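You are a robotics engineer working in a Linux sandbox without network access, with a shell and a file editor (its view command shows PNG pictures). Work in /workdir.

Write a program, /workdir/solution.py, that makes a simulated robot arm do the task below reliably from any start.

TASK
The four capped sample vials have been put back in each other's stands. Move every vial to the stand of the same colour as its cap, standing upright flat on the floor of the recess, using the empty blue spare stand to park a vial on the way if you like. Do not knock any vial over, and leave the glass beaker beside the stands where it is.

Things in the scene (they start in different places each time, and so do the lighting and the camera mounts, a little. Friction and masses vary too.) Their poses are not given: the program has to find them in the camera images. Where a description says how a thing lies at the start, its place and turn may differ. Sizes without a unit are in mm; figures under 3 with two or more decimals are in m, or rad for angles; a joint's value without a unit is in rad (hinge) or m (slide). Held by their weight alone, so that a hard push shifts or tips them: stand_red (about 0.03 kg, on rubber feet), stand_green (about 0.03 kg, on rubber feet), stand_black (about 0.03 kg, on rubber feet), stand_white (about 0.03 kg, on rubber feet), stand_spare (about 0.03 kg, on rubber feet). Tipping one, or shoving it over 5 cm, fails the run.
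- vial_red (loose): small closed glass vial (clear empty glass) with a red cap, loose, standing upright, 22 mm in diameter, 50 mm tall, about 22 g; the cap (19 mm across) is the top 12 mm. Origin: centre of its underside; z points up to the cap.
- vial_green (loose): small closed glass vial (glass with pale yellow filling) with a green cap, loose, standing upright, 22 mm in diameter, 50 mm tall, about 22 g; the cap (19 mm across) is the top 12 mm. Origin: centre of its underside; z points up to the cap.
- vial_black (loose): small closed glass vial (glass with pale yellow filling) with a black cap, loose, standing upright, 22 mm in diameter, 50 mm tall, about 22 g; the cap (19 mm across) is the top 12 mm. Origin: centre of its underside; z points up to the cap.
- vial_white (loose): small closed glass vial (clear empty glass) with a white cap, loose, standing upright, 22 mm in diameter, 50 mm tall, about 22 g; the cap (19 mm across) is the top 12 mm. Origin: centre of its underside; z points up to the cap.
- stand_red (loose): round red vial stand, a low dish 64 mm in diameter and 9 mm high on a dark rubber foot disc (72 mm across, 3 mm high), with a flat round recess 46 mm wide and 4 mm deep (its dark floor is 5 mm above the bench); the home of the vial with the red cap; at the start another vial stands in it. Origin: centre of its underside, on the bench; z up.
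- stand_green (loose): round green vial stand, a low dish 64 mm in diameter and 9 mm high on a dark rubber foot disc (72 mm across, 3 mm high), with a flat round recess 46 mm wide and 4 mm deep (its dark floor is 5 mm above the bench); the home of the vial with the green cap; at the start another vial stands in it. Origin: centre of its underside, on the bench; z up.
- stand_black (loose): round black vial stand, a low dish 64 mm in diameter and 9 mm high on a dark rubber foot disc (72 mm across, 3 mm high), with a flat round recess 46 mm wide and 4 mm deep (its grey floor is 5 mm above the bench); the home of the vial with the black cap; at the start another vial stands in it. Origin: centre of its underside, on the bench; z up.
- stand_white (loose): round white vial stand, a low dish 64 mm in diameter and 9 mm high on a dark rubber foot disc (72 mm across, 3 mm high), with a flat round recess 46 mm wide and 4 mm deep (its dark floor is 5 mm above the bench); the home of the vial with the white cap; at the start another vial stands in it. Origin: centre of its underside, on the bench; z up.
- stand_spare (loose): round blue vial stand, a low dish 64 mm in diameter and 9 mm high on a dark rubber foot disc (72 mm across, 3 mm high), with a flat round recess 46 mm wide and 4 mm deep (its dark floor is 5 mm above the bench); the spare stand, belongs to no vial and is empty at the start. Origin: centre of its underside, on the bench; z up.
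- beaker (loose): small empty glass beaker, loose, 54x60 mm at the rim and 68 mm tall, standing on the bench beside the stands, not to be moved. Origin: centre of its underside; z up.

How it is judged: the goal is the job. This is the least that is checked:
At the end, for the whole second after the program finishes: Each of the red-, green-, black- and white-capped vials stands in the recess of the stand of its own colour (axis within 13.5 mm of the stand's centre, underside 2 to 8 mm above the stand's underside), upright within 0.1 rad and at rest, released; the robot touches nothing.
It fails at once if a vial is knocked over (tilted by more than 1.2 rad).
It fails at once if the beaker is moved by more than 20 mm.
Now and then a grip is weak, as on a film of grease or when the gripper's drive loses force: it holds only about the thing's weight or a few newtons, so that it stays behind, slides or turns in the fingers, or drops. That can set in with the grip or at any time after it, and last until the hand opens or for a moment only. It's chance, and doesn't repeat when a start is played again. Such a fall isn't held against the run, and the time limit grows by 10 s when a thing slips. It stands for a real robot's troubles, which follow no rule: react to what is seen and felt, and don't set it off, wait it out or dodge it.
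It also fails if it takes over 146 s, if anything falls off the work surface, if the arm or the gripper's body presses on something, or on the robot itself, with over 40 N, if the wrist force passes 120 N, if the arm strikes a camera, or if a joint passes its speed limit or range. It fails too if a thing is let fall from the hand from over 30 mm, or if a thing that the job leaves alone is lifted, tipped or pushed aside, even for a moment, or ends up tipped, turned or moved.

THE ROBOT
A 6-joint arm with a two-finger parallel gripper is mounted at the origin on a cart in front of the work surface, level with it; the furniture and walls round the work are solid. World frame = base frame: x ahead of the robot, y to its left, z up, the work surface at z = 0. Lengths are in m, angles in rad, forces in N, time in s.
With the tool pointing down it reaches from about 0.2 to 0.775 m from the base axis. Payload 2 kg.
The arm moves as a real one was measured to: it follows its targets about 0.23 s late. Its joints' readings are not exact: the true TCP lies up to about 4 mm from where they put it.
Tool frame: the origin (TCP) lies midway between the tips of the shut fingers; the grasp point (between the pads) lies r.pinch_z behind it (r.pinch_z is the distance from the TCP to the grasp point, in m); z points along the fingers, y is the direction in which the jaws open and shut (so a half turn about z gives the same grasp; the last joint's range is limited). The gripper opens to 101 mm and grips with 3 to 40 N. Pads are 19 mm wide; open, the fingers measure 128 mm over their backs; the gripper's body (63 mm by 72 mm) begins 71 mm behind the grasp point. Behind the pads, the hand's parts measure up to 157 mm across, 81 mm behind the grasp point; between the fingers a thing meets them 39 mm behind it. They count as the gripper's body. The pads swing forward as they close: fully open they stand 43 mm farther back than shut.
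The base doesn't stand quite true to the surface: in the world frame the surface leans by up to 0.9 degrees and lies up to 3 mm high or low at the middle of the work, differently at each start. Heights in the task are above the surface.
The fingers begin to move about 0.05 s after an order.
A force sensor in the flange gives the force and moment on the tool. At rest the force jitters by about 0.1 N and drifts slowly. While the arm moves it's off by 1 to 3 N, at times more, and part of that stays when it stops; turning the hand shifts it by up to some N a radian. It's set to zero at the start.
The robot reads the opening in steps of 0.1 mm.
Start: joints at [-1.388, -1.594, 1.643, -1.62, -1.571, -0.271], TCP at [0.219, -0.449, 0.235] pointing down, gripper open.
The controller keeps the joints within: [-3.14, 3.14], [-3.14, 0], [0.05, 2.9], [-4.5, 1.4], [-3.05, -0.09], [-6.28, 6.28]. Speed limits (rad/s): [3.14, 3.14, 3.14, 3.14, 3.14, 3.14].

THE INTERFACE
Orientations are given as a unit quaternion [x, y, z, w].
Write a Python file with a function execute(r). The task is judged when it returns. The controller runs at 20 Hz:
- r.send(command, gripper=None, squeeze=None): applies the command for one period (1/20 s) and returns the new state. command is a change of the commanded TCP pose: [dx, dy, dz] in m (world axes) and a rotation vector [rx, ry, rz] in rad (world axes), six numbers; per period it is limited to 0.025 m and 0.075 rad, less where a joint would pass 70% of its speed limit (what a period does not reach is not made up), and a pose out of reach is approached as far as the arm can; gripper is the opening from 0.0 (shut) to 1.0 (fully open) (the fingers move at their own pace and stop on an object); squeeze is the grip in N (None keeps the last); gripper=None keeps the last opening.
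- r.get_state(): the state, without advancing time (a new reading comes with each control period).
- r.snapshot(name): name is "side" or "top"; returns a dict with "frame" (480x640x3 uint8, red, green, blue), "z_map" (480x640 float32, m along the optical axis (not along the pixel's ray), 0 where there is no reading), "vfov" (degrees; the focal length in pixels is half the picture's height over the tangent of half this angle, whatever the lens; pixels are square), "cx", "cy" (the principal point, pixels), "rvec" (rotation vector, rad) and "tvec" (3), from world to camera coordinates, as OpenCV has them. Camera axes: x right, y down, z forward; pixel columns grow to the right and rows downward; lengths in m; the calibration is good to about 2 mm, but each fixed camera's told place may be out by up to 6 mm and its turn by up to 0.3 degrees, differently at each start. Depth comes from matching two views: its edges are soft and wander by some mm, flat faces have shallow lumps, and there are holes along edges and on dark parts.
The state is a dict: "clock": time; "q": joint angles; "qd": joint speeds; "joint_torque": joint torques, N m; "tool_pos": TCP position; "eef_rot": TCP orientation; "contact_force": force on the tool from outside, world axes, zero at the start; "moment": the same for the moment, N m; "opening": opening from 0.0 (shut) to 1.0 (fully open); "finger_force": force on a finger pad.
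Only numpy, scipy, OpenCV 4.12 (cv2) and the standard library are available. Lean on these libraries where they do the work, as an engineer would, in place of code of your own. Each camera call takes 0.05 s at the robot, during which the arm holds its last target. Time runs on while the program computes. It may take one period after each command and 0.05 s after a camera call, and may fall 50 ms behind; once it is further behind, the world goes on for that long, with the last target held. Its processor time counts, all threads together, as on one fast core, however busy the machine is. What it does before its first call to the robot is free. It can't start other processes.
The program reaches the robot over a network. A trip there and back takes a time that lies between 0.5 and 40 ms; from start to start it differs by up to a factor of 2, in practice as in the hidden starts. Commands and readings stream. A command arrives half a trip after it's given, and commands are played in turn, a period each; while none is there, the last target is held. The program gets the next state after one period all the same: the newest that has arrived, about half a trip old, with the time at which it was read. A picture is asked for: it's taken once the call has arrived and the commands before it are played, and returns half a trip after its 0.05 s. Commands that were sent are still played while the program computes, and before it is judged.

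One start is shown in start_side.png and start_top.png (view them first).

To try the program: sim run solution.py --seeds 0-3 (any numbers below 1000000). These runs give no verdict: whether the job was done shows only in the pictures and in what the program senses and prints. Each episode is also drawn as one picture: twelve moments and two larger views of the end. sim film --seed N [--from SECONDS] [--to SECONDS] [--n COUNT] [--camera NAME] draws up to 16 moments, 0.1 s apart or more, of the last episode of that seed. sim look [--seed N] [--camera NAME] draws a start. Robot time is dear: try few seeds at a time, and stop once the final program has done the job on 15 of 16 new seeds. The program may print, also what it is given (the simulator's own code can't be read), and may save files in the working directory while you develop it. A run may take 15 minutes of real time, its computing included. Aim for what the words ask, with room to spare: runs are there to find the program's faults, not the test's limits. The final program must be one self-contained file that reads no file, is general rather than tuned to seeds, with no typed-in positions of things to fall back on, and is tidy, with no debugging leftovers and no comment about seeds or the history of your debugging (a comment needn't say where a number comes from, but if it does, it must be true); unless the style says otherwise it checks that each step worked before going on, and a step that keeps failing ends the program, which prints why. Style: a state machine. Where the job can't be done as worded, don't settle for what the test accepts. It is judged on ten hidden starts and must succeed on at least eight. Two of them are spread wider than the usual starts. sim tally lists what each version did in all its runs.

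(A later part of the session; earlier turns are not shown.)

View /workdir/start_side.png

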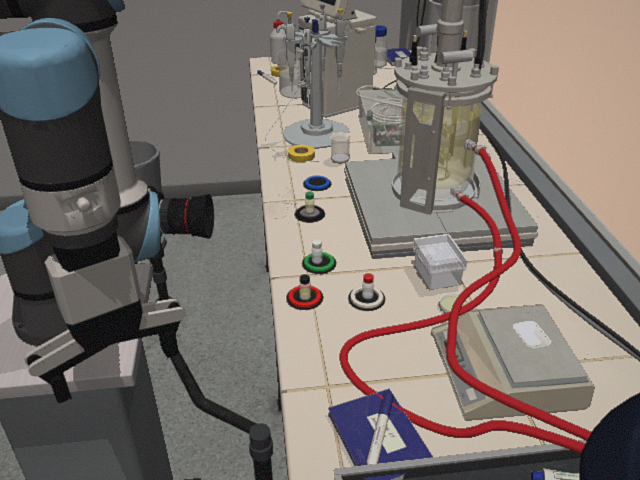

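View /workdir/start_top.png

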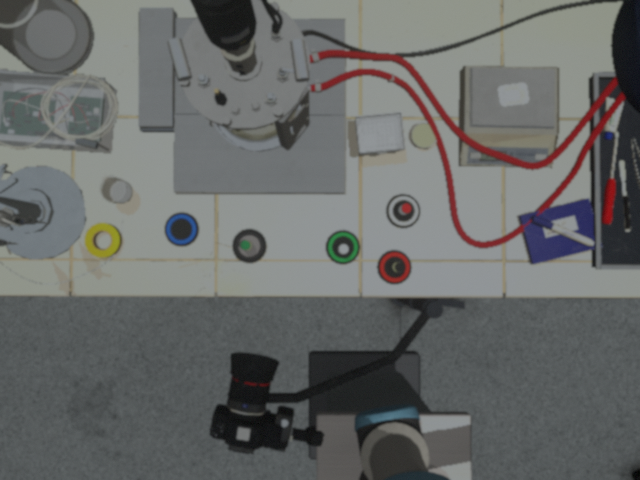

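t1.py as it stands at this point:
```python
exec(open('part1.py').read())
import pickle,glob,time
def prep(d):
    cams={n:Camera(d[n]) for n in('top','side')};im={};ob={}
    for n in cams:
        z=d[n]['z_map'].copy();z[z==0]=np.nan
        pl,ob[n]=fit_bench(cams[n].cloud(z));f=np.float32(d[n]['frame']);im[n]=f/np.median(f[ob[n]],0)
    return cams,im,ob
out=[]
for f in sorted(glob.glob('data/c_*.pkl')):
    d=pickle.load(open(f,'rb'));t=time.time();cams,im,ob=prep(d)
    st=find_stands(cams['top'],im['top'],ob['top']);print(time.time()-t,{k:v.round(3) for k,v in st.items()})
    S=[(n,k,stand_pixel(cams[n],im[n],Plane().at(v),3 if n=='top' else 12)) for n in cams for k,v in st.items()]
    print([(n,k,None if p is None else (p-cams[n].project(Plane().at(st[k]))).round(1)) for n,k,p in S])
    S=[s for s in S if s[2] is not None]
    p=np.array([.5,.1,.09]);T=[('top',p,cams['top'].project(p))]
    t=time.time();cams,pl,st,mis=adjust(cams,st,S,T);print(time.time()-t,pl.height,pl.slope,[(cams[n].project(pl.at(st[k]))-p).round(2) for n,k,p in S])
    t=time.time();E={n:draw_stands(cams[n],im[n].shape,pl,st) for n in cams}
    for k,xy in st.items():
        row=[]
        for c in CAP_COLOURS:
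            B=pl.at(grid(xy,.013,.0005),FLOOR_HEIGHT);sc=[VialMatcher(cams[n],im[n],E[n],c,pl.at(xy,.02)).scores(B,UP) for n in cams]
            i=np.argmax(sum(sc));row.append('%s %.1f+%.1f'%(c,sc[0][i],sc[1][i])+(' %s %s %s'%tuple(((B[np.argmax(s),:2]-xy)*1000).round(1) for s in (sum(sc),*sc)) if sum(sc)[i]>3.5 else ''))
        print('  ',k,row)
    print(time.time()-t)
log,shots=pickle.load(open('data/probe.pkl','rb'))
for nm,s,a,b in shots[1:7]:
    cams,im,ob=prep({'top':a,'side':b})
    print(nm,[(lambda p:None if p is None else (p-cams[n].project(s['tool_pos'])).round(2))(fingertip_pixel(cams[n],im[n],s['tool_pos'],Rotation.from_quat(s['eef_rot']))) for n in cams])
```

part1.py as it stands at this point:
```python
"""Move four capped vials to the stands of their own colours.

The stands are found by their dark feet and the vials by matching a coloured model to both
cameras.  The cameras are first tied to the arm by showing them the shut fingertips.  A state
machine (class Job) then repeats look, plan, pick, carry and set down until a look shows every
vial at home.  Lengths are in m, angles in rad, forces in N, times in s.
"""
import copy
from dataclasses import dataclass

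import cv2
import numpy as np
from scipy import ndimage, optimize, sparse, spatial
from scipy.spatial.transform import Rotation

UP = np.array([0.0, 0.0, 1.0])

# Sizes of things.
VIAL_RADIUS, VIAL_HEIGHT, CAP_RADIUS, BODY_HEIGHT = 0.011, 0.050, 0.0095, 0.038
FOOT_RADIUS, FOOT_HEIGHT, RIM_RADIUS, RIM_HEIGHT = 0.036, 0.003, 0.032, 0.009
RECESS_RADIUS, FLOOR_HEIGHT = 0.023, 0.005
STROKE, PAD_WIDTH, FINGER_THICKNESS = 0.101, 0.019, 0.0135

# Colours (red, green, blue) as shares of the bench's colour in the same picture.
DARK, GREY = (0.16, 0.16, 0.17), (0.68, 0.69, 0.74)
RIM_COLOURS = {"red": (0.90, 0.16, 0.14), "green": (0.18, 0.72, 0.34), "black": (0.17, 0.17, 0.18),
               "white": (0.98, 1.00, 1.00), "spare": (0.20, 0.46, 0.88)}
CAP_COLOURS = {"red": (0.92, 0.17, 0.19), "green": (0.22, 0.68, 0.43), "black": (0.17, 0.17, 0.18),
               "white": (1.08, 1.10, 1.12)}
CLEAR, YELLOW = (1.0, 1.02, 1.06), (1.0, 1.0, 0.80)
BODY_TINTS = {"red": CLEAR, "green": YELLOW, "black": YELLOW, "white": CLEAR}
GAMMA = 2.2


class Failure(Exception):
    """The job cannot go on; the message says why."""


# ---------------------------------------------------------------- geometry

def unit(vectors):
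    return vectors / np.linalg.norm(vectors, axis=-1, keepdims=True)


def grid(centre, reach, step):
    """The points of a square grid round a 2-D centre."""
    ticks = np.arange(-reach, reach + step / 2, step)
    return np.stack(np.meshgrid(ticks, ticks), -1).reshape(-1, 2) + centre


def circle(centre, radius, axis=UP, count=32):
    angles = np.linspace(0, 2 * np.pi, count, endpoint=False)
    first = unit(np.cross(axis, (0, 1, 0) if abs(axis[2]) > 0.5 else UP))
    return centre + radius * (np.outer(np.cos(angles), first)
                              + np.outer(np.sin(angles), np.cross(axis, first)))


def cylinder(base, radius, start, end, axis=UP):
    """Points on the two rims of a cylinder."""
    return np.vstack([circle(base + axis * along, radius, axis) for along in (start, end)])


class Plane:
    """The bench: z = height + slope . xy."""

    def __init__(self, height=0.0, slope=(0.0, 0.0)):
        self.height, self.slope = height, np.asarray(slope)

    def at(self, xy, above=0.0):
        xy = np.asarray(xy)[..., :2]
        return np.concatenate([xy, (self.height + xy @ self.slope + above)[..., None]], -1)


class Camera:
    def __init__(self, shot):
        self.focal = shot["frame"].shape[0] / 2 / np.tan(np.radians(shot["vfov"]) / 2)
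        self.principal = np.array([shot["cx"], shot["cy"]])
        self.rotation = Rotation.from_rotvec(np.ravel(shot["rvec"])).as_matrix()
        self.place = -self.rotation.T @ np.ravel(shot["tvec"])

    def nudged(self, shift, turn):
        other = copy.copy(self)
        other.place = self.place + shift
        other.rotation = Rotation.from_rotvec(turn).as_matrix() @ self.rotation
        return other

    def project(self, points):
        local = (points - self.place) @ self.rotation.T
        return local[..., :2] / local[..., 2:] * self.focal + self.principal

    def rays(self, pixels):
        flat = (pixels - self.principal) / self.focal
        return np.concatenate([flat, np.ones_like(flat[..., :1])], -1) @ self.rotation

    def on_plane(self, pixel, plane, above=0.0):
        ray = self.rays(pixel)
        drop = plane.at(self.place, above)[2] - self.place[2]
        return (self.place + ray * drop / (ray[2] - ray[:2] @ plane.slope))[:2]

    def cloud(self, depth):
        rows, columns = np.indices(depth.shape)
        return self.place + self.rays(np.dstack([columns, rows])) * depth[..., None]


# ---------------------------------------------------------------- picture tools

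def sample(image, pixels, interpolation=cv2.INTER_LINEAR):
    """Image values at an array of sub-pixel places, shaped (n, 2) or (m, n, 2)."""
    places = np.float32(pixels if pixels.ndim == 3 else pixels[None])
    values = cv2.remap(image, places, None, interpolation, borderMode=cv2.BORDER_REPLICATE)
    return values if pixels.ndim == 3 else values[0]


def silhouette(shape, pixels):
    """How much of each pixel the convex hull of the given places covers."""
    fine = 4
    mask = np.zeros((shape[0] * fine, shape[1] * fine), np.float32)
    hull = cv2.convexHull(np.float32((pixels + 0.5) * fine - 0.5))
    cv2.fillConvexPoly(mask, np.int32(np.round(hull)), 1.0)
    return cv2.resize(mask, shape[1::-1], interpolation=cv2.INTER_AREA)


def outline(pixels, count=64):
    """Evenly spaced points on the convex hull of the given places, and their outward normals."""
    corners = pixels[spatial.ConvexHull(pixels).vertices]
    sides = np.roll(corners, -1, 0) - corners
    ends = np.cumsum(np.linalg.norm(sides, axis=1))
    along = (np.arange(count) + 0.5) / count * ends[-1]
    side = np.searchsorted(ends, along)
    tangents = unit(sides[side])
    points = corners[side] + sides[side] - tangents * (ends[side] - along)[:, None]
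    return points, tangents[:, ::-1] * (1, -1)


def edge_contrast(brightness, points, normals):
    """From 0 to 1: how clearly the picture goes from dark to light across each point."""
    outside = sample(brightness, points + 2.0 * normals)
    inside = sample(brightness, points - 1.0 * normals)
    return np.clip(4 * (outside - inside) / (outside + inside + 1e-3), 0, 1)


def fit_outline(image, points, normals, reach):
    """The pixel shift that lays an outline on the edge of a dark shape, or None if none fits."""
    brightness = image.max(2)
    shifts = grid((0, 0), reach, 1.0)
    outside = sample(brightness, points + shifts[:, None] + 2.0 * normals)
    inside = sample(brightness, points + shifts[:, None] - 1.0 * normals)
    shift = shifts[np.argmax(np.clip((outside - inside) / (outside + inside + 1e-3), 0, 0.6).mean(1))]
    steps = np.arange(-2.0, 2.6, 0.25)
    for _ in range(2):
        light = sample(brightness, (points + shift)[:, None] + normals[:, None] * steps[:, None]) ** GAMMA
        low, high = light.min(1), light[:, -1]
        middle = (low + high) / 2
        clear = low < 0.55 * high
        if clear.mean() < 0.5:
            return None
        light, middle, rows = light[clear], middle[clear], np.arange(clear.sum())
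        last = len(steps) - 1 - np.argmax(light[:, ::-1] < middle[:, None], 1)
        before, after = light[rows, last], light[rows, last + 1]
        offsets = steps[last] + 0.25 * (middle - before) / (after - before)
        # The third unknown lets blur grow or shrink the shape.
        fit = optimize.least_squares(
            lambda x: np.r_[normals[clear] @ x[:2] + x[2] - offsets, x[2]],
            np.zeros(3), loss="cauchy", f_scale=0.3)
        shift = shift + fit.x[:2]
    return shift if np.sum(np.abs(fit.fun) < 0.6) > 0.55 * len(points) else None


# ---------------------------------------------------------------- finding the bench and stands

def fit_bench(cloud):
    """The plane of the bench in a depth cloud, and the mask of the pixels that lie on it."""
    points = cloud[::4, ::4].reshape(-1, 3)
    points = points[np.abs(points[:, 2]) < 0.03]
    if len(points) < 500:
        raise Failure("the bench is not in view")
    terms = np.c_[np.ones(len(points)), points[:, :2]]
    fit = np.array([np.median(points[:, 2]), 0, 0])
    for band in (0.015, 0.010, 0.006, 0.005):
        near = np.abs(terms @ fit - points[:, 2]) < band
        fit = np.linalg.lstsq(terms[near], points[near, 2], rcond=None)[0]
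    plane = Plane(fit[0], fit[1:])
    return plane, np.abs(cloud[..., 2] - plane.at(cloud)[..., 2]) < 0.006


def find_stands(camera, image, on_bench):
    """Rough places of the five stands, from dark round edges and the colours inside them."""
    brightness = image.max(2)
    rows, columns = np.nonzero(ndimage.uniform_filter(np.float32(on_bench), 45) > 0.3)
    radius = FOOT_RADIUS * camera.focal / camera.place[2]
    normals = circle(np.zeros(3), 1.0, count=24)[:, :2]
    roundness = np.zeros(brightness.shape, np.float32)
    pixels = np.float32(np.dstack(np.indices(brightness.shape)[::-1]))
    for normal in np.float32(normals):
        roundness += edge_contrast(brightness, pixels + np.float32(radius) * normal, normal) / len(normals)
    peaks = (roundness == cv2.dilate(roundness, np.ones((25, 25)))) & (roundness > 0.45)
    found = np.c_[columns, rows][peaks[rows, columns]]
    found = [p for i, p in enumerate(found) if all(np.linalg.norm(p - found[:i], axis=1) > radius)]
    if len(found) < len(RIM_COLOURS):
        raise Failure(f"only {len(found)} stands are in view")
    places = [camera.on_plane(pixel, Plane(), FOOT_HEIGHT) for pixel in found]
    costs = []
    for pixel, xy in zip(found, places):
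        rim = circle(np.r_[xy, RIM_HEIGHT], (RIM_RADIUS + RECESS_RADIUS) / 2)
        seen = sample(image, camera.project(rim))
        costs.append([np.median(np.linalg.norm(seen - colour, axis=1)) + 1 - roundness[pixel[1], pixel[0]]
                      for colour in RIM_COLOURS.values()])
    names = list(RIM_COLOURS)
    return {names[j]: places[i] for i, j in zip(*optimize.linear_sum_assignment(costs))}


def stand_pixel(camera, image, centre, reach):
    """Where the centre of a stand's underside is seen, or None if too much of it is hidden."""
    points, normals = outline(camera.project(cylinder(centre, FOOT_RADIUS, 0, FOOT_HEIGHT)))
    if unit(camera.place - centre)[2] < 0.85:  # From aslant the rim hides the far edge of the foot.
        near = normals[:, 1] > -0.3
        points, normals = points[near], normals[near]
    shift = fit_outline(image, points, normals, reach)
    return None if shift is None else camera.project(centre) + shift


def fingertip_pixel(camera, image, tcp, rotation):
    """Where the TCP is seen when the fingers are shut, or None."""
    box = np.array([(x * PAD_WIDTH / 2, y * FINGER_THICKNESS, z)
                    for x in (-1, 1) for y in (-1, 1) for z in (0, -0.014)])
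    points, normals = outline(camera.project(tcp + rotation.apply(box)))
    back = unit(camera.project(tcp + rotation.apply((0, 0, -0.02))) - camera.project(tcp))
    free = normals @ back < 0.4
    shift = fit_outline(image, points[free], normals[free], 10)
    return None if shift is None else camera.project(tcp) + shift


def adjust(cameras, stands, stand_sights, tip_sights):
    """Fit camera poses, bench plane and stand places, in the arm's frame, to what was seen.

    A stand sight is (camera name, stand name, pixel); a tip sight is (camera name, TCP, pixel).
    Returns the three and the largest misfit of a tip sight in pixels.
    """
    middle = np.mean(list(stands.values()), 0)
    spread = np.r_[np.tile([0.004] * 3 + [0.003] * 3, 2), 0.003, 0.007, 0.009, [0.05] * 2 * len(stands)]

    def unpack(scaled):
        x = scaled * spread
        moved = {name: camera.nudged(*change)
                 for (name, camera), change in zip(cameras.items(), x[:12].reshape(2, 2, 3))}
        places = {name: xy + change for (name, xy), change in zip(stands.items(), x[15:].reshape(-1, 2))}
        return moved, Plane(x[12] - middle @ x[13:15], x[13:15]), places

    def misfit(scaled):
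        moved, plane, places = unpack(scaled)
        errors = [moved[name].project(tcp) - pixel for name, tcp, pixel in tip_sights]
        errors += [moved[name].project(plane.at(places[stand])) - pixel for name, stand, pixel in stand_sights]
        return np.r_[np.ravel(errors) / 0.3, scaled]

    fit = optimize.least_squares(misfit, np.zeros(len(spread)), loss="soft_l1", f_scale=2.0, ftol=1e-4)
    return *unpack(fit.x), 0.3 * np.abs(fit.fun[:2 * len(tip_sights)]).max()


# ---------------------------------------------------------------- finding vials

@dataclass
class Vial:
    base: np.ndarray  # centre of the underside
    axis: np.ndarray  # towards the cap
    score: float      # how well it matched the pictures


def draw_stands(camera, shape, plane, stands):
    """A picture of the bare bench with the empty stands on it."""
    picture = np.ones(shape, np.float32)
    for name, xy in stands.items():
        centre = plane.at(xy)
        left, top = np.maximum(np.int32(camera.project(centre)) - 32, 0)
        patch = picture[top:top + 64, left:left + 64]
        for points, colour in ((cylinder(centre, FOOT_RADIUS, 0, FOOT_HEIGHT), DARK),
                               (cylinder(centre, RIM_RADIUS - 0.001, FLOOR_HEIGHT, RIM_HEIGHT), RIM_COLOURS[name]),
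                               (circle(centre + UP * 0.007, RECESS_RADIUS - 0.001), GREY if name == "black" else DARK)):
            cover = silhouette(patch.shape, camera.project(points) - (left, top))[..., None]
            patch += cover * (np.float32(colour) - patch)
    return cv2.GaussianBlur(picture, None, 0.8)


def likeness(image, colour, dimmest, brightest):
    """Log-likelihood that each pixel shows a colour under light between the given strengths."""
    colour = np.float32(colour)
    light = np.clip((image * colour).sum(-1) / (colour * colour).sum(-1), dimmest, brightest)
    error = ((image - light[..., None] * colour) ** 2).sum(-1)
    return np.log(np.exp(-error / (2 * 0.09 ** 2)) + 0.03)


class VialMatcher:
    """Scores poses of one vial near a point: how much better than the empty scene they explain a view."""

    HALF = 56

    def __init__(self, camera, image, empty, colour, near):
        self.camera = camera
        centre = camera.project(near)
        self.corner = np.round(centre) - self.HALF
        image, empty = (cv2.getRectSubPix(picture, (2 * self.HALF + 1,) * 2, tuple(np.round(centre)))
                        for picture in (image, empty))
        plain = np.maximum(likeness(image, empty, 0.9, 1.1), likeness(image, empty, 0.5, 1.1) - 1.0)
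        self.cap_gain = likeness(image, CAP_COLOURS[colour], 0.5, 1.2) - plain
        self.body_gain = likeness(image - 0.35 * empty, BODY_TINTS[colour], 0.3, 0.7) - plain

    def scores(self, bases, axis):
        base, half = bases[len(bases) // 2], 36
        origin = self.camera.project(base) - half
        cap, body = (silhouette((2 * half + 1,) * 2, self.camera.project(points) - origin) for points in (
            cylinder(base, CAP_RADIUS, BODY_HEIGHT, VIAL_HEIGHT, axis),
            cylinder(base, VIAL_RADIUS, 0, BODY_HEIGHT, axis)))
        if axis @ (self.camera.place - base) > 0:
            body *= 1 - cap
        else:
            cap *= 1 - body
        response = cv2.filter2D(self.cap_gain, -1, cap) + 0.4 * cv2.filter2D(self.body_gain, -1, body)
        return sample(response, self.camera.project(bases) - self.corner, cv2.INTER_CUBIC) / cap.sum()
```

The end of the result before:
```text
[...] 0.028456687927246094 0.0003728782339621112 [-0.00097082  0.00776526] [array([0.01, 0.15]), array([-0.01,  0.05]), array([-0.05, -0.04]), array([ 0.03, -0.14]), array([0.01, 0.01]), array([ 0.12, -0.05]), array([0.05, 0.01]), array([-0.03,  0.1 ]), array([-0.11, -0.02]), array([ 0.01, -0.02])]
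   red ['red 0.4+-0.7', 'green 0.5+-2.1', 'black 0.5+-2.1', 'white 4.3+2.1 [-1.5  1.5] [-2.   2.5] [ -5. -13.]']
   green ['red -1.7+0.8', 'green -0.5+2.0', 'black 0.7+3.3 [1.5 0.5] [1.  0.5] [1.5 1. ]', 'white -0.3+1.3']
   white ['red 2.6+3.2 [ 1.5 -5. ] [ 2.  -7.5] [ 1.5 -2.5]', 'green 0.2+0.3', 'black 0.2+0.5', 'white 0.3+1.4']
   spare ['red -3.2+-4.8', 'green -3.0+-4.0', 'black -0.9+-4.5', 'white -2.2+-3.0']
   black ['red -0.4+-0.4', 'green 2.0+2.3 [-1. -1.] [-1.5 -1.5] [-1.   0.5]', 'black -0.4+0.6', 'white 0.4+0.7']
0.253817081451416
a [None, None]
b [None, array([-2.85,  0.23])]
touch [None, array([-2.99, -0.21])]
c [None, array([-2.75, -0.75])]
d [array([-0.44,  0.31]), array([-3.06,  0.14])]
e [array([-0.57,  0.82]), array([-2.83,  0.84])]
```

```bash
cd /workdir; cat > t2.py <<'E'
exec(open('t1.py').read().split("out=[]")[0])
rows=[]
for f in sorted(glob.glob('data/c_*.pkl'))[1::2]:
    d=pickle.load(open(f,'rb'));cams,im,ob=prep(d)
    st=find_stands(cams['top'],im['top'],ob['top'])
    S=[(n,k,stand_pixel(cams[n],im[n],Plane().at(v),3 if n=='top' else 12)) for n in cams for k,v in st.items()]
    p=np.array([.5,.1,.09]);T=[('top',p,cams['top'].project(p))]
    cams,pl,st,mis=adjust(cams,st,S,T);E={n:draw_stands(cams[n],im[n].shape,pl,st) for n in cams}
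    R={'top':[],'side':[]}
    for k,xy in st.items():
        if k=='spare':continue
        B=pl.at(grid(xy,.013,.0005),FLOOR_HEIGHT)
        sc={c:[VialMatcher(cams[n],im[n],E[n],c,pl.at(xy,.02)).scores(B,UP) for n in cams] for c in CAP_COLOURS}
        c=max(sc,key=lambda c:sum(sc[c]).max());b=B[np.argmax(sc[c][0])]
        for n in cams:
            u=np.int32(cams[n].project(b+UP*.025))-20
            a=cv2.resize(np.uint8(np.clip(im[n][u[1]:u[1]+40,u[0]:u[0]+40,::-1]*190,0,255)),None,fx=11,fy=11,interpolation=0)
            for P in(cylinder(b,CAP_RADIUS,BODY_HEIGHT,VIAL_HEIGHT),cylinder(b,VIAL_RADIUS,0,BODY_HEIGHT)):
                cv2.polylines(a,[np.int32(cv2.convexHull(np.float32((cams[n].project(P)-u+.5)*11)))],True,(255,255,0),1)
            R[n].append(a)
    rows+=[np.hstack(R['top']),np.hstack(R['side'])]
cv2.imwrite('a.png',np.vstack(rows))
E
python3 t2.py
```

View /workdir/a.png

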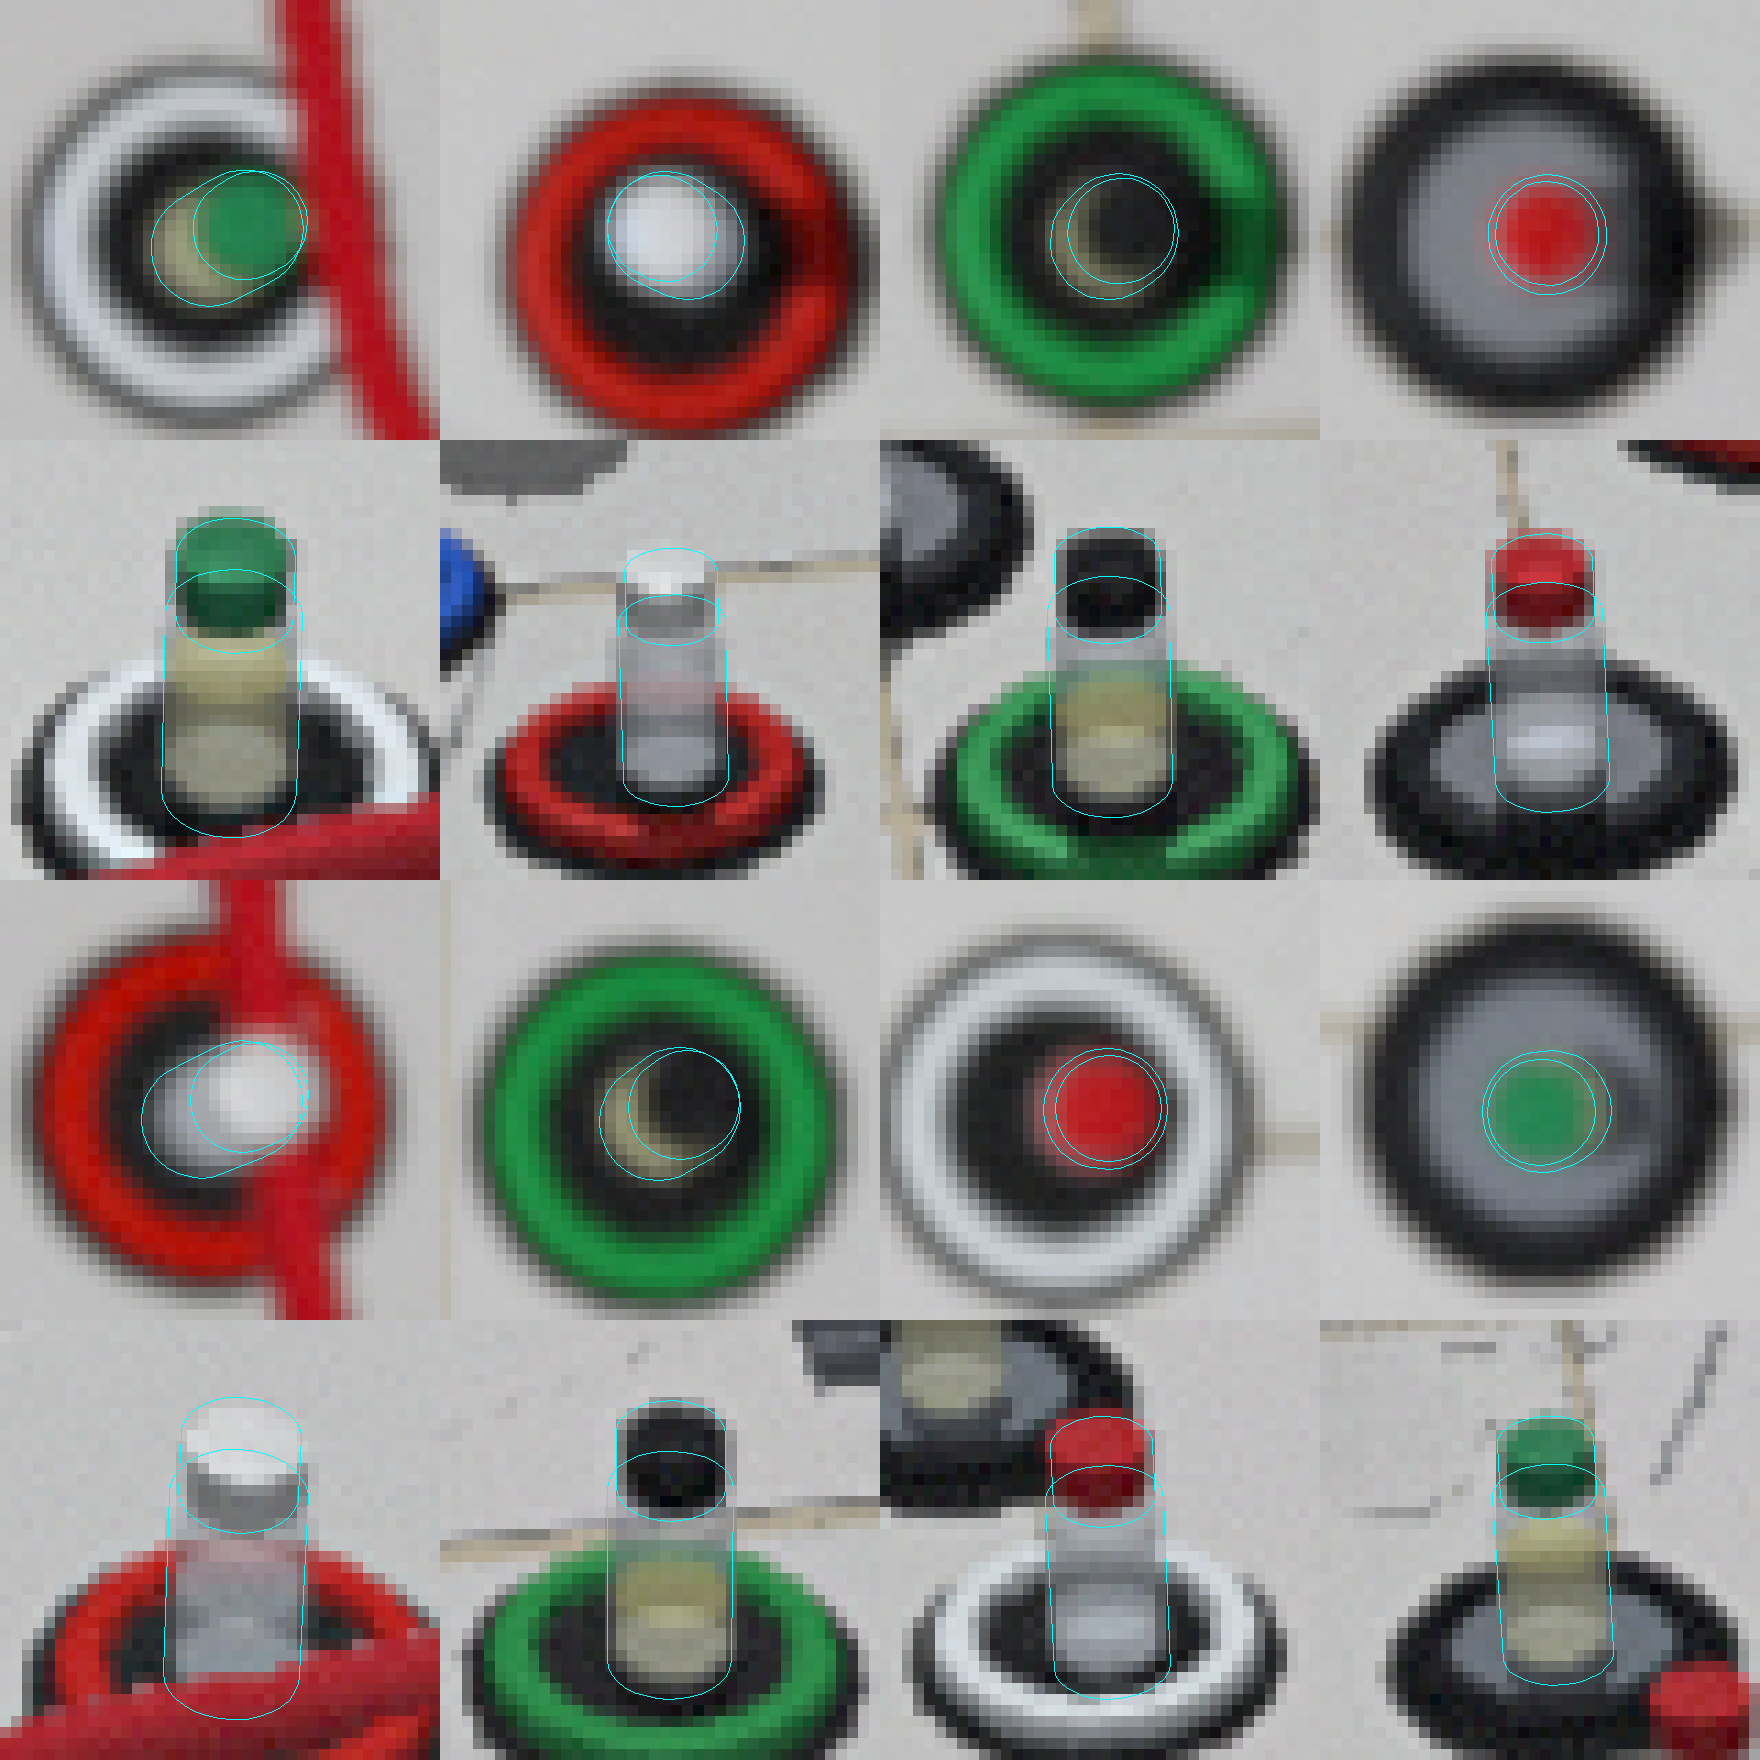

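```bash
cd /workdir; python3 - <<'E'
s=open('part1.py').read()
s=s.replace("import copy\n","import copy\nimport enum\n")
s=s.replace("VIAL_RADIUS, VIAL_HEIGHT, CAP_RADIUS, BODY_HEIGHT = 0.011, 0.050, 0.0095, 0.038","VIAL_RADIUS, VIAL_HEIGHT, CAP_RADIUS = 0.011, 0.050, 0.0095\nGLASS_SEEN = (0.003, 0.040)  # between which heights of a vial the pictures show glass")
s=s.replace("cylinder(base, CAP_RADIUS, BODY_HEIGHT, VIAL_HEIGHT, axis)","cylinder(base, CAP_RADIUS, GLASS_SEEN[1], VIAL_HEIGHT, axis)").replace("cylinder(base, VIAL_RADIUS, 0, BODY_HEIGHT, axis)","cylinder(base, VIAL_RADIUS, *GLASS_SEEN, axis)")
s=s.replace("GAMMA = 2.2\n","""GAMMA = 2.2

# Handling.
PERIOD = 0.05
GRIP_HEIGHT = 0.026    # TCP above the underside of a held vial
CARRY_HEIGHT = 0.024   # underside of a carried vial above the bench
HOVER_HEIGHT = 0.095   # TCP above the bench when the empty hand travels
LOOK_HEIGHT = 0.16     # TCP above the bench when the hand stands back for the cameras
OPEN_WIDTH, SQUEEZE = 0.046, 10.0
TRAVEL_SPEED, CARRY_SPEED, NEAR_SPEED, TOUCH_SPEED, TURN_SPEED = 0.35, 0.15, 0.08, 0.012, 1.2
TOUCH_FORCE, BUMP_FORCE = 2.0, 20.0
SHOW_TILT = 0.55       # lean of the hand that lets the top camera see the fingertips
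HOME_TOLERANCE = 0.008
MIN_MATCH = 2.0        # least score at which a vial counts as seen
MAX_TRIES = 4
""")
open('part1.py','w').write(s)
E
cat > part2.py <<'E'


# ---------------------------------------------------------------- obstacles

class Terrain:
    """Heights above the bench of everything but the stands and vials, on a grid of cells."""

    CELL = 0.005
    CORNER, SHAPE = np.array([0.20, -0.70]), (130, 290)

    def __init__(self, cloud, stands):
        points = cloud[np.isfinite(cloud[..., 2])]
        heights = points[:, 2] - fit_bench(cloud)[0].at(points)[:, 2]
        cells = np.int32(np.round((points[:, :2] - self.CORNER) / self.CELL))
        inside = np.all((cells >= 0) & (cells < self.SHAPE), 1)
        top = np.full(self.SHAPE, -np.inf)
        np.maximum.at(top, tuple(cells[inside].T), heights[inside])
        nearest = ndimage.distance_transform_edt(np.isinf(top), return_distances=False, return_indices=True)
        self.heights = top[tuple(nearest)]
        self.xy = self.CORNER + self.CELL * np.moveaxis(np.indices(self.SHAPE), 0, -1)
        for xy in stands.values():
            self.heights[self.disc(xy, FOOT_RADIUS)] = 0
        parts, _ = ndimage.label(self.heights > -0.02)
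        self.bench = np.isin(parts, [parts[self.cell(xy)] for xy in stands.values()])
        self.from_edge = self.CELL * ndimage.distance_transform_edt(self.bench)

    def cell(self, xy):
        index = np.int32(np.round((np.asarray(xy)[..., :2] - self.CORNER) / self.CELL))
        return tuple(np.clip(index, 0, np.subtract(self.SHAPE, 1)).T)

    def disc(self, xy, radius):
        return np.linalg.norm(self.xy - xy[:2], axis=-1) <= radius

    def front_edge(self, xy):
        """The x of the bench's edge on the robot's side of a place."""
        row, column = self.cell(xy)
        return self.xy[np.flatnonzero(~self.bench[:row, column]).max(initial=0), column, 0]

    def obstacles(self, vials):
        """Height of what must not be touched; depth reads thin things low, so they get a margin."""
        heights = np.where(self.heights > 0.022, self.heights + 0.015, 0)
        for vial in vials:
            for along in (0, VIAL_HEIGHT / 2, VIAL_HEIGHT):
                spot = self.disc(vial.base + along * vial.axis, VIAL_RADIUS + 0.003)
                heights[spot] = np.maximum(heights[spot], VIAL_HEIGHT + RIM_HEIGHT)
        return heights

    def clearance(self, obstacles, tcp, rotation, width):
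        """Least gap between the hand, taken as a set of balls, and the obstacles."""
        balls = [(side * y, z, radius) for side in (-1, 1) for y, z, radius in (
            (width / 2 + 0.007, -0.010, 0.012), (width / 2 + 0.009, -0.025, 0.013),
            (width / 2 + 0.018, -0.046, 0.018), (width / 4 + 0.020, -0.070, 0.022), (0.030, -0.105, 0.038))]
        balls += [(0, -0.15, 0.048), (0, -0.21, 0.048), (0, -0.27, 0.060), (0, -0.34, 0.075)]
        balls = np.array(balls)
        centres = tcp + rotation.apply(np.c_[np.zeros(len(balls)), balls[:, :2]])
        solid = obstacles[::2, ::2] > 0
        tops = ndimage.maximum_filter(obstacles, 2)[::2, ::2][solid]
        across = spatial.distance.cdist(centres[:, :2], self.xy[::2, ::2][solid])
        gaps = np.hypot(across, np.maximum(centres[:, 2:] - tops, 0)) - balls[:, 2:]
        return gaps.min(initial=np.inf)

    def route(self, obstacles, start, goal):
        """A way over the bench that keeps off obstacles and the edge, and the tallest thing on it."""
        room = self.CELL * ndimage.distance_transform_edt(obstacles == 0)
        cost = (1 + 6 * np.clip((0.060 - room) / 0.030, 0, 1) ** 2 + 60 * (room < 0.030)
                + 3 * np.clip((0.060 - self.from_edge) / 0.030, 0, 1) ** 2 + 200 * (self.from_edge < 0.020))
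        number = np.arange(cost.size).reshape(self.SHAPE)
        here, links = number[2:-2, 2:-2].ravel(), []
        for dx, dy in ((0, 1), (1, 0), (1, 1), (1, -1), (1, 2), (1, -2), (2, 1), (2, -1)):
            there = here + dx * self.SHAPE[1] + dy
            links.append((np.hypot(dx, dy) * (cost.flat[here] + cost.flat[there]), here, there))
        weights, tails, heads = map(np.concatenate, zip(*links))
        graph = sparse.csr_matrix((weights, (tails, heads)), shape=(cost.size,) * 2)
        nodes = [number[self.cell(start)]]
        _, towards_goal = sparse.csgraph.dijkstra(
            graph, directed=False, indices=number[self.cell(goal)], return_predecessors=True)
        while towards_goal[nodes[-1]] >= 0:
            nodes.append(towards_goal[nodes[-1]])
        way = np.vstack([start[:2], self.xy.reshape(-1, 2)[nodes[1:-1]], goal[:2]])
        tallest = max(obstacles[self.disc(xy, 0.028)].max() for xy in way)
        return way, tallest


# ---------------------------------------------------------------- the scene

class Scene:
    """What the cameras know: their own poses, the bench, the stands and the vials."""

    def __init__(self, robot):
        self.robot = robot
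        self.told, self.bench_pixels = {}, {}
        self.plane, self.vials, self.tip_sights = Plane(), {}, []
        depth = {name: self.depth(name, 3 if name == "top" else 1) for name in ("top", "side")}
        for name, camera in self.told.items():
            self.bench_pixels[name] = fit_bench(camera.cloud(depth[name]))[1]
        self.cameras, self.first_depth, self.first = dict(self.told), depth["top"], self.pictures()
        self.stands = find_stands(self.told["top"], self.first["top"], self.bench_pixels["top"])
        self.stand_sights = []
        for name, camera in self.told.items():
            for stand, xy in self.stands.items():
                pixel = stand_pixel(camera, self.first[name], self.plane.at(xy), 3 if name == "top" else 13)
                if pixel is not None:
                    self.stand_sights.append((name, stand, pixel))
                elif name == "top":
                    raise Failure(f"the {stand} stand is not seen clearly")
        self.terrain = Terrain(self.told["top"].cloud(self.first_depth), self.stands)

    def depth(self, name, count):
        """The mean of some depth maps, NaN where none has a reading."""
        shots = [self.robot.snapshot(name) for _ in range(count)]
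        self.told.setdefault(name, Camera(shots[0]))
        maps = np.array([shot["z_map"] for shot in shots])
        readings = (maps > 0).sum(0)
        return np.where(readings > 0, maps.sum(0) / np.maximum(readings, 1), np.nan)

    def pictures(self):
        """A picture from each camera, scaled so that the bench has the colour (1, 1, 1)."""
        frames = {name: np.float32(self.robot.snapshot(name)["frame"]) for name in self.told}
        return {name: frame / np.median(frame[self.bench_pixels[name]][::7], 0) for name, frame in frames.items()}

    def showing_spot(self, side, used):
        """A TCP place near one end of the row of stands where both cameras see plain bench behind it."""
        stands = np.array(list(self.stands.values()))
        wanted = np.array([stands[:, 0].mean(), np.percentile(stands[:, 1], 50 + 35 * side)])
        spots = self.plane.at(grid(wanted, 0.15, 0.01), HOVER_HEIGHT)
        spots = spots[np.abs(spots[:, 0] - wanted[0]) < 0.045]
        merit = -np.linalg.norm(spots[:, :2] - wanted, axis=1)
        for name, camera in self.cameras.items():
            plain = cv2.medianBlur(self.first[name].min(2), 3) > 0.5
            room = cv2.distanceTransform(np.uint8(plain), cv2.DIST_L2, 3)
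            merit += 0.03 * np.minimum(sample(room, camera.project(spots)), 18)
        for spot in used:
            merit -= np.linalg.norm(spots - spot, axis=1) < 0.04
        return spots[np.argmax(merit)]

    def sight_fingertips(self, tcp, rotation):
        """Note where both cameras see the shut fingertips; False if one of them does not."""
        sights = [(name, tcp, fingertip_pixel(self.cameras[name], image, tcp, rotation))
                  for name, image in self.pictures().items()]
        if any(pixel is None for _, _, pixel in sights):
            return False
        self.tip_sights += sights
        return True

    def calibrate(self):
        """Move the scene into the arm's frame; False if the sights contradict each other."""
        *fitted, misfit = adjust(self.told, self.stands, self.stand_sights, self.tip_sights)
        print(f"calibration misfit {misfit:.2f} px")
        if misfit > 1.5:
            self.tip_sights = []
            return False
        self.cameras, self.plane, self.stands = fitted
        self.terrain = Terrain(self.cameras["top"].cloud(self.first_depth), self.stands)
        return True

    def ground(self, xy):
        """The points on which upright vials at the given places would stand."""
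        distance = spatial.distance.cdist(np.atleast_2d(xy)[:, :2], list(self.stands.values())).min(1)
        return self.plane.at(np.atleast_2d(xy), np.select(
            [distance < RECESS_RADIUS - 0.008, distance < RIM_RADIUS + 0.006], [FLOOR_HEIGHT, RIM_HEIGHT - 0.002]))

    def look(self):
        """Take fresh pictures and follow any stand that has shifted."""
        self.images = self.pictures()
        top = self.cameras["top"]
        for stand, xy in self.stands.items():
            pixel = stand_pixel(top, self.images["top"], self.plane.at(xy), 8)
            if pixel is not None and np.linalg.norm(top.on_plane(pixel, self.plane) - xy) > 0.002:
                self.stands[stand] = top.on_plane(pixel, self.plane)
                print(f"the {stand} stand has shifted by {1000 * np.linalg.norm(self.stands[stand] - xy):.0f} mm")
        self.empty = {name: draw_stands(camera, self.images[name].shape, self.plane, self.stands)
                      for name, camera in self.cameras.items()}

    def match_upright(self, colour, xy, reach):
        """The best upright pose of a vial within reach of a place."""
        bases = self.ground(grid(xy[:2], reach, 0.0005))
        near = self.plane.at(xy, VIAL_HEIGHT / 2)
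        scores = sum(VialMatcher(camera, self.images[name], self.empty[name], colour, near).scores(bases, UP)
                     for name, camera in self.cameras.items())
        return Vial(bases[np.argmax(scores)], UP, scores.max())

    def identify_vials(self):
        """Find which stand holds which vial."""
        colours = list(CAP_COLOURS)
        matches = [[self.match_upright(colour, xy, 0.013) for xy in self.stands.values()] for colour in colours]
        pairs = optimize.linear_sum_assignment([[vial.score for vial in row] for row in matches], maximize=True)
        self.vials = {colours[i]: matches[i][j] for i, j in zip(*pairs)}

    def follow_vials(self):
        """Find each vial near where it was last known to be."""
        for colour, vial in self.vials.items():
            self.vials[colour] = self.match_upright(colour, vial.base, 0.02)

    def others(self, colour):
        return [vial for name, vial in self.vials.items() if name != colour]

    def offset(self, colour, stand):
        return np.linalg.norm(self.vials[colour].base[:2] - self.stands[stand])

    def is_free(self, stand, colour):
        return all(self.offset(other, stand) > FOOT_RADIUS for other in self.vials if other != colour)


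# ---------------------------------------------------------------- the arm

def pointing_down(yaw):
    """The orientation of the upright hand whose jaws open along a compass direction."""
    jaws = np.array([np.cos(yaw), np.sin(yaw), 0])
    return Rotation.from_matrix(np.c_[np.cross(jaws, -UP), jaws, -UP])


class Arm:
    """Smooth moves of the commanded TCP pose, watched through the force sensor."""

    def __init__(self, robot):
        self.robot = robot
        self.state = robot.get_state()
        self.position = np.array(self.state["tool_pos"])
        self.rotation = Rotation.from_quat(self.state["eef_rot"])

    @property
    def tcp(self):
        return np.array(self.state["tool_pos"])

    @property
    def force(self):
        return np.array(self.state["contact_force"])

    @property
    def width(self):
        return self.state["opening"] * STROKE

    @property
    def yaw(self):
        jaws = self.rotation.apply((0, 1, 0))
        return np.arctan2(jaws[1], jaws[0])

    def step(self, position=None, rotation=None, **gripper):
        position = self.position if position is None else position
        rotation = self.rotation if rotation is None else rotation
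        change = np.r_[position - self.position, (rotation * self.rotation.inv()).as_rotvec()]
        self.state = self.robot.send(change, **gripper)
        self.position, self.rotation = position, rotation

    def wait(self, seconds):
        for _ in range(round(seconds / PERIOD)):
            self.step()

    def move(self, legs, stop=None, ease=0.35):
        """Run through legs (position, rotation or None, speed) with rounded corners.

        Returns False if stop() cut the move short.
        """
        times, poses, first, rotation = [0.0], [np.r_[self.position, 0, 0, 0]], self.rotation, self.rotation
        for position, turned, speed in legs:
            rotation = rotation if turned is None else turned
            poses.append(np.r_[position, (rotation * first.inv()).as_rotvec()])
            change = poses[-1] - poses[-2]
            times.append(times[-1] + max(np.linalg.norm(change[:3]) / speed,
                                         np.linalg.norm(change[3:]) / TURN_SPEED, 1e-3))
        ticks = np.arange(-ease / 2, times[-1] + ease / 2 + PERIOD, PERIOD)
        track = np.transpose([np.interp(ticks, times, values) for values in np.transpose(poses)])
        track = ndimage.uniform_filter1d(track, round(ease / PERIOD) | 1, axis=0, mode="nearest")
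        resting = self.force
        for pose in track[1:]:
            self.step(pose[:3], Rotation.from_rotvec(pose[3:]) * first)
            if np.linalg.norm(self.force - resting) > BUMP_FORCE and not (stop and stop()):
                self.step(self.tcp + 0.01 * UP)
                raise Failure("the hand ran into something")
            if stop and stop():
                return False
        return True

    def settle(self, tolerance=0.0005, stop=None):
        """Wait until the arm has caught up with its command; False if stop() came first."""
        for _ in range(30):
            if stop and stop():
                return False
            if np.linalg.norm(self.tcp - self.position) < tolerance:
                return True
            self.step()
        raise Failure("the arm does not reach its target")

    def start_fingers(self, width):
        self.step(gripper=width / STROKE, squeeze=SQUEEZE)

    def fingers(self, width):
        """Open or shut the fingers and wait until they have stopped."""
        self.start_fingers(width)
        self.wait(0.15)
        for _ in range(30):
            before = self.width
            self.wait(0.1)
            if abs(self.width - before) < 0.0003:
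                break


# ---------------------------------------------------------------- the job

State = enum.Enum("State", "SURVEY CALIBRATE LOOK PLAN PICK LIFT CARRY SET_DOWN RELEASE STAND_BACK DONE")


class Job:
    """The state machine: each state is the method of its name and returns the next state."""

    def __init__(self, robot):
        self.robot, self.arm = robot, Arm(robot)
        self.first_yaw = self.arm.yaw
        self.scene = self.colour = self.target = self.held_width = None
        self.setbacks = {}

    def run(self):
        state = State.SURVEY
        while state is not State.DONE:
            state = getattr(self, state.name.lower())()

    def say(self, text):
        print(f"{self.arm.state['clock']:6.1f} s  {text}")

    def setback(self, reason, then):
        """Count a failed step; give up when the same one keeps failing."""
        self.say(reason)
        self.setbacks[reason] = self.setbacks.get(reason, 0) + 1
        if self.setbacks[reason] >= MAX_TRIES:
            raise Failure(f"{reason} ({MAX_TRIES} times)")
        return then

    def best_rotation(self, tcp):
        """The upright hand orientation with room for the open fingers at a place, turning little."""
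        terrain = self.scene.terrain
        obstacles = terrain.obstacles(self.scene.others(self.colour))
        choices = [pointing_down(self.first_yaw + turn) for turn in np.radians(np.arange(-75, 91, 15))]
        room = np.array([terrain.clearance(obstacles, tcp, choice, OPEN_WIDTH) for choice in choices])
        turns = np.array([(choice * self.arm.rotation.inv()).magnitude() for choice in choices])
        return choices[np.argmax(np.minimum(room, 0.025) - 0.003 * turns)]

    def grip_changed(self):
        return self.arm.width < self.held_width - 0.0012

    def survey(self):
        try:
            self.scene = Scene(self.robot)
        except Failure as failure:
            return self.setback(str(failure), State.SURVEY)
        return State.CALIBRATE

    def calibrate(self):
        arm, scene = self.arm, self.scene
        leaning = Rotation.from_rotvec((0, -SHOW_TILT, 0)) * pointing_down(-np.pi / 2)
        arm.start_fingers(0)
        used = []
        for side in (-1, 1):
            while True:
                used.append(scene.showing_spot(side, used))
                arm.move([(used[-1], leaning, TRAVEL_SPEED)])
                arm.settle(0.0003)
                if scene.sight_fingertips(arm.tcp, Rotation.from_quat(arm.state["eef_rot"])):
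                    break
                self.setback("the fingertips are not seen clearly", None)
        if not scene.calibrate():
            return self.setback("the cameras and the arm disagree", State.CALIBRATE)
        arm.start_fingers(OPEN_WIDTH)
        return State.STAND_BACK

    def stand_back(self):
        arm, scene = self.arm, self.scene
        above = scene.plane.at(arm.position, HOVER_HEIGHT)
        above[2] = max(above[2], arm.position[2])
        back = scene.plane.at((scene.terrain.front_edge(above) - 0.05, above[1]), LOOK_HEIGHT)
        arm.move([(above, None, 1.5 * NEAR_SPEED), (back, pointing_down(arm.yaw), TRAVEL_SPEED)])
        arm.settle(0.02)
        return State.LOOK

    def look(self):
        scene = self.scene
        scene.look()
        if scene.vials:
            scene.follow_vials()
        else:
            scene.identify_vials()
        self.say(str({c: (round(float(v.score), 1), min(scene.stands, key=lambda s: scene.offset(c, s)), ((v.base[:2] - scene.stands[min(scene.stands, key=lambda s: scene.offset(c, s))]) * 1000).round(1).tolist()) for c, v in scene.vials.items()}))
        for colour, vial in scene.vials.items():
            if vial.score < MIN_MATCH:
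                return self.setback(f"the {colour} vial is not seen", State.LOOK)
        return State.PLAN

    def plan(self):
        scene = self.scene
        astray = [colour for colour in scene.vials if scene.offset(colour, colour) > HOME_TOLERANCE]
        if not astray:
            self.say("every vial stands in its own stand")
            return State.DONE
        ready = [colour for colour in astray if scene.is_free(colour, colour)]
        parkable = [colour for colour in astray if scene.is_free("spare", colour)]
        if ready:
            self.colour = self.target = min(ready, key=lambda colour: scene.offset(colour, colour))
        elif parkable:
            def detour(colour):
                onward = np.linalg.norm(scene.stands["spare"] - scene.stands[colour])
                return scene.offset(colour, "spare") + onward - scene.offset(colour, colour)
            self.colour, self.target = min(parkable, key=detour), "spare"
        else:
            raise Failure("no stand is free")
        self.say(f"moving the {self.colour} vial to the {self.target} stand")
        return State.PICK

    def pick(self):
        arm, scene = self.arm, self.scene
        grip = scene.vials[self.colour].base + GRIP_HEIGHT * UP
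        self.goal = scene.plane.at(scene.stands[self.target], FLOOR_HEIGHT + GRIP_HEIGHT)
        self.way, self.tallest = scene.terrain.route(
            scene.terrain.obstacles(scene.others(self.colour)), grip, self.goal)
        arm.move([(scene.plane.at(grip, HOVER_HEIGHT), self.best_rotation(grip), TRAVEL_SPEED)])
        resting = arm.force[2]

        def blocked():
            return arm.force[2] - resting > 6.0

        if not (arm.move([(grip, None, NEAR_SPEED)], blocked) and arm.settle(0.001, blocked)):
            return self.setback(f"the fingers met something above the {self.colour} vial", State.STAND_BACK)
        self.goal_rotation = self.best_rotation(self.goal)
        arm.fingers(0)
        self.held_width = arm.width
        self.say(f"width {arm.width * 1000:.1f} force {arm.state['finger_force']:.1f} tallest {self.tallest:.3f}")
        if not 2 * CAP_RADIUS - 0.002 < arm.width < 2 * VIAL_RADIUS + 0.003:
            return self.setback(f"the fingers missed the {self.colour} vial", State.RELEASE)
        return State.LIFT

    def lost(self):
        self.scene.vials[self.colour].base = self.arm.tcp
        return self.setback(f"the {self.colour} vial slipped", State.RELEASE)

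    def lift(self):
        arm = self.arm
        self.height = GRIP_HEIGHT + max(CARRY_HEIGHT, self.tallest + 0.010)
        if not (arm.move([(self.scene.plane.at(arm.position, self.height), None, NEAR_SPEED)], self.grip_changed)
                and arm.settle(0.003, self.grip_changed)):
            return self.lost()
        return State.CARRY

    def carry(self):
        arm = self.arm
        turn = (self.goal_rotation * arm.rotation.inv()).as_rotvec()
        legs = [(position, Rotation.from_rotvec(share * turn) * arm.rotation, CARRY_SPEED) for position, share in zip(
            self.scene.plane.at(self.way, self.height), np.linspace(0, 1, len(self.way)))]
        if not (arm.move(legs, self.grip_changed) and arm.settle(0.003, self.grip_changed)):
            return self.lost()
        return State.SET_DOWN

    def set_down(self):
        arm = self.arm
        resting = arm.force[2]

        def touched():
            return arm.force[2] - resting > TOUCH_FORCE or self.grip_changed()

        legs = [(self.goal + 0.008 * UP, None, NEAR_SPEED / 2), (self.goal - 0.003 * UP, None, TOUCH_SPEED)]
        free = arm.move(legs, touched, ease=0.15) and arm.settle(stop=touched)
        self.say(f"touch {not free} at {(arm.tcp[2] - self.goal[2]) * 1000:.1f}")
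        if self.grip_changed():
            return self.lost()
        arm.step(np.r_[self.goal[:2], (arm.tcp[2] + arm.position[2]) / 2])
        arm.wait(0.15)
        self.scene.vials[self.colour].base = self.goal
        return State.RELEASE

    def release(self):
        self.arm.fingers(OPEN_WIDTH)
        if self.arm.width < OPEN_WIDTH - 0.005:
            return self.setback("the fingers do not open", State.RELEASE)
        return State.STAND_BACK


def execute(r):
    try:
        Job(r).run()
    except Failure as failure:
        print(f"stopped: {failure}")
E
cat > wrap.py <<'E'


_execute = execute
def execute(r):
    import pickle, time, traceback
    class W:
        pinch_z = r.pinch_z
        log = []; shots = []
        def get_state(s): return r.get_state()
        def send(s, c, **k):
            st = r.send(c, **k); s.log.append((np.array(c), k, st)); return st
        def snapshot(s, n):
            x = r.snapshot(n); s.shots.append((n, r.get_state(), x)); return x
    w = W()
    try: _execute(w)
    except Exception: print(traceback.format_exc())
    finally:
        name = 'data/r_%d.pkl' % (time.time() * 1000 % 1e9); print(name)
        pickle.dump((w.log, w.shots), open(name, 'wb'))
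E
cat part1.py part2.py > solution.py; cat solution.py wrap.py > dev.py
cat > t3.py <<'E'
exec(open('solution.py').read())
import pickle,glob,time
for f in sorted(glob.glob('data/c_*.pkl')):
    d=pickle.load(open(f,'rb'))
    class R:
        def snapshot(s,n): return d[n]
    t=time.time();s=Scene(R());print(time.time()-t);print(s.showing_spot(-1,[]),s.showing_spot(1,[]),[s.terrain.front_edge(x) for x in s.stands.values()])
    p=np.array([.5,.1,.09]);s.tip_sights=[('top',p,s.cameras['top'].project(p))];s.calibrate()
    t=time.time();s.look();s.identify_vials();print(time.time()-t,{k:round(v.score,1) for k,v in s.vials.items()})
    for c,v in s.vials.items():
        t=time.time();ob=s.terrain.obstacles(s.others(c));w,h=s.terrain.route(ob,v.base,s.stands['spare']);print(c,len(w),h,round(time.time()-t,2),[round(s.terrain.clearance(ob,v.base+UP*GRIP_HEIGHT,pointing_down(a),OPEN_WIDTH)*1000) for a in np.arange(6)*.52])
E
python3 t3.py
```

```text
0.5856468677520752
[ 0.50578095 -0.02385333  0.095     ] [0.54578095 0.38400541 0.095     ] [np.float64(0.395), np.float64(0.395), np.float64(0.4), np.float64(0.4), np.float64(0.395)]
calibration misfit 0.00 px
0.38086748123168945 {'red': np.float32(4.3), 'green': np.float32(7.5), 'black': np.float32(4.2), 'white': np.float32(7.1)}
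red 68 0.0 0.05 [105, 97, 79, 69, 72, 87]
green 44 0.0 0.03 [57, 40, 36, 45, 63, 73]
black 15 0.0 0.02 [85, 95, 111, 119, 104, 89]
white 12 0.0 0.02 [60, 52, 37, 34, 45, 62]
0.4673171043395996
[0.55298893 0.01344516 0.095     ] [0.53298893 0.46101496 0.095     ] [np.float64(0.385), np.float64(0.405), np.float64(0.4), np.float64(0.37), np.float64(0.405)]
calibration misfit 0.01 px
0.3253800868988037 {'red': np.float32(4.5), 'green': np.float32(7.4), 'black': np.float32(4.1), 'white': np.float32(6.8)}
red 42 0.0 0.03 [59, 75, 54, 37, 29, 38]
green 79 0.0 0.03 [70, 82, 94, 86, 72, 63]
black 48 0.0 0.03 [53, 48, 53, 35, 31, 43]
white 14 0.0 0.02 [19, 22, 37, 57, 38, 23]
0.4534120559692383
[ 0.45398346 -0.06897609  0.095     ] [0.51398346 0.38623528 0.095     ] [np.float64(0.395), np.float64(0.38), np.float64(0.39), np.float64(0.385), np.float64(0.39)]
calibration misfit 0.05 px
0.3614673614501953 {'red': np.float32(4.9), 'green': np.float32(7.1), 'black': np.float32(4.0), 'white': np.float32(6.8)}
red 33 0.0 0.03 [79, 95, 104, 103, 84, 74]
green 42 0.0 0.03 [38, 50, 63, 53, 41, 41]
black 15 0.0 0.02 [90, 95, 94, 96, 110, 97]
white 56 0.0 0.03 [53, 35, 27, 37, 41, 47]
0.45262885093688965
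[ 0.47326012 -0.08939113  0.095     ] [0.52326012 0.17813555 0.095     ] [np.float64(0.385), np.float64(0.395), np.float64(0.4), np.float64(0.39), np.float64(0.375)]
calibration misfit 0.03 px
0.3517904281616211 {'red': np.float32(6.5), 'green': np.float32(4.9), 'black': np.float32(4.6), 'white': np.float32(6.5)}
red 64 0.0 0.03 [69, 66, 46, 32, 34, 48]
green 72 0.0 0.03 [74, 69, 49, 37, 40, 54]
black 24 0.0 0.03 [64, 47, 37, 44, 62, 70]
white 17 0.0 0.03 [48, 64, 80, 66, 50, 44]
```

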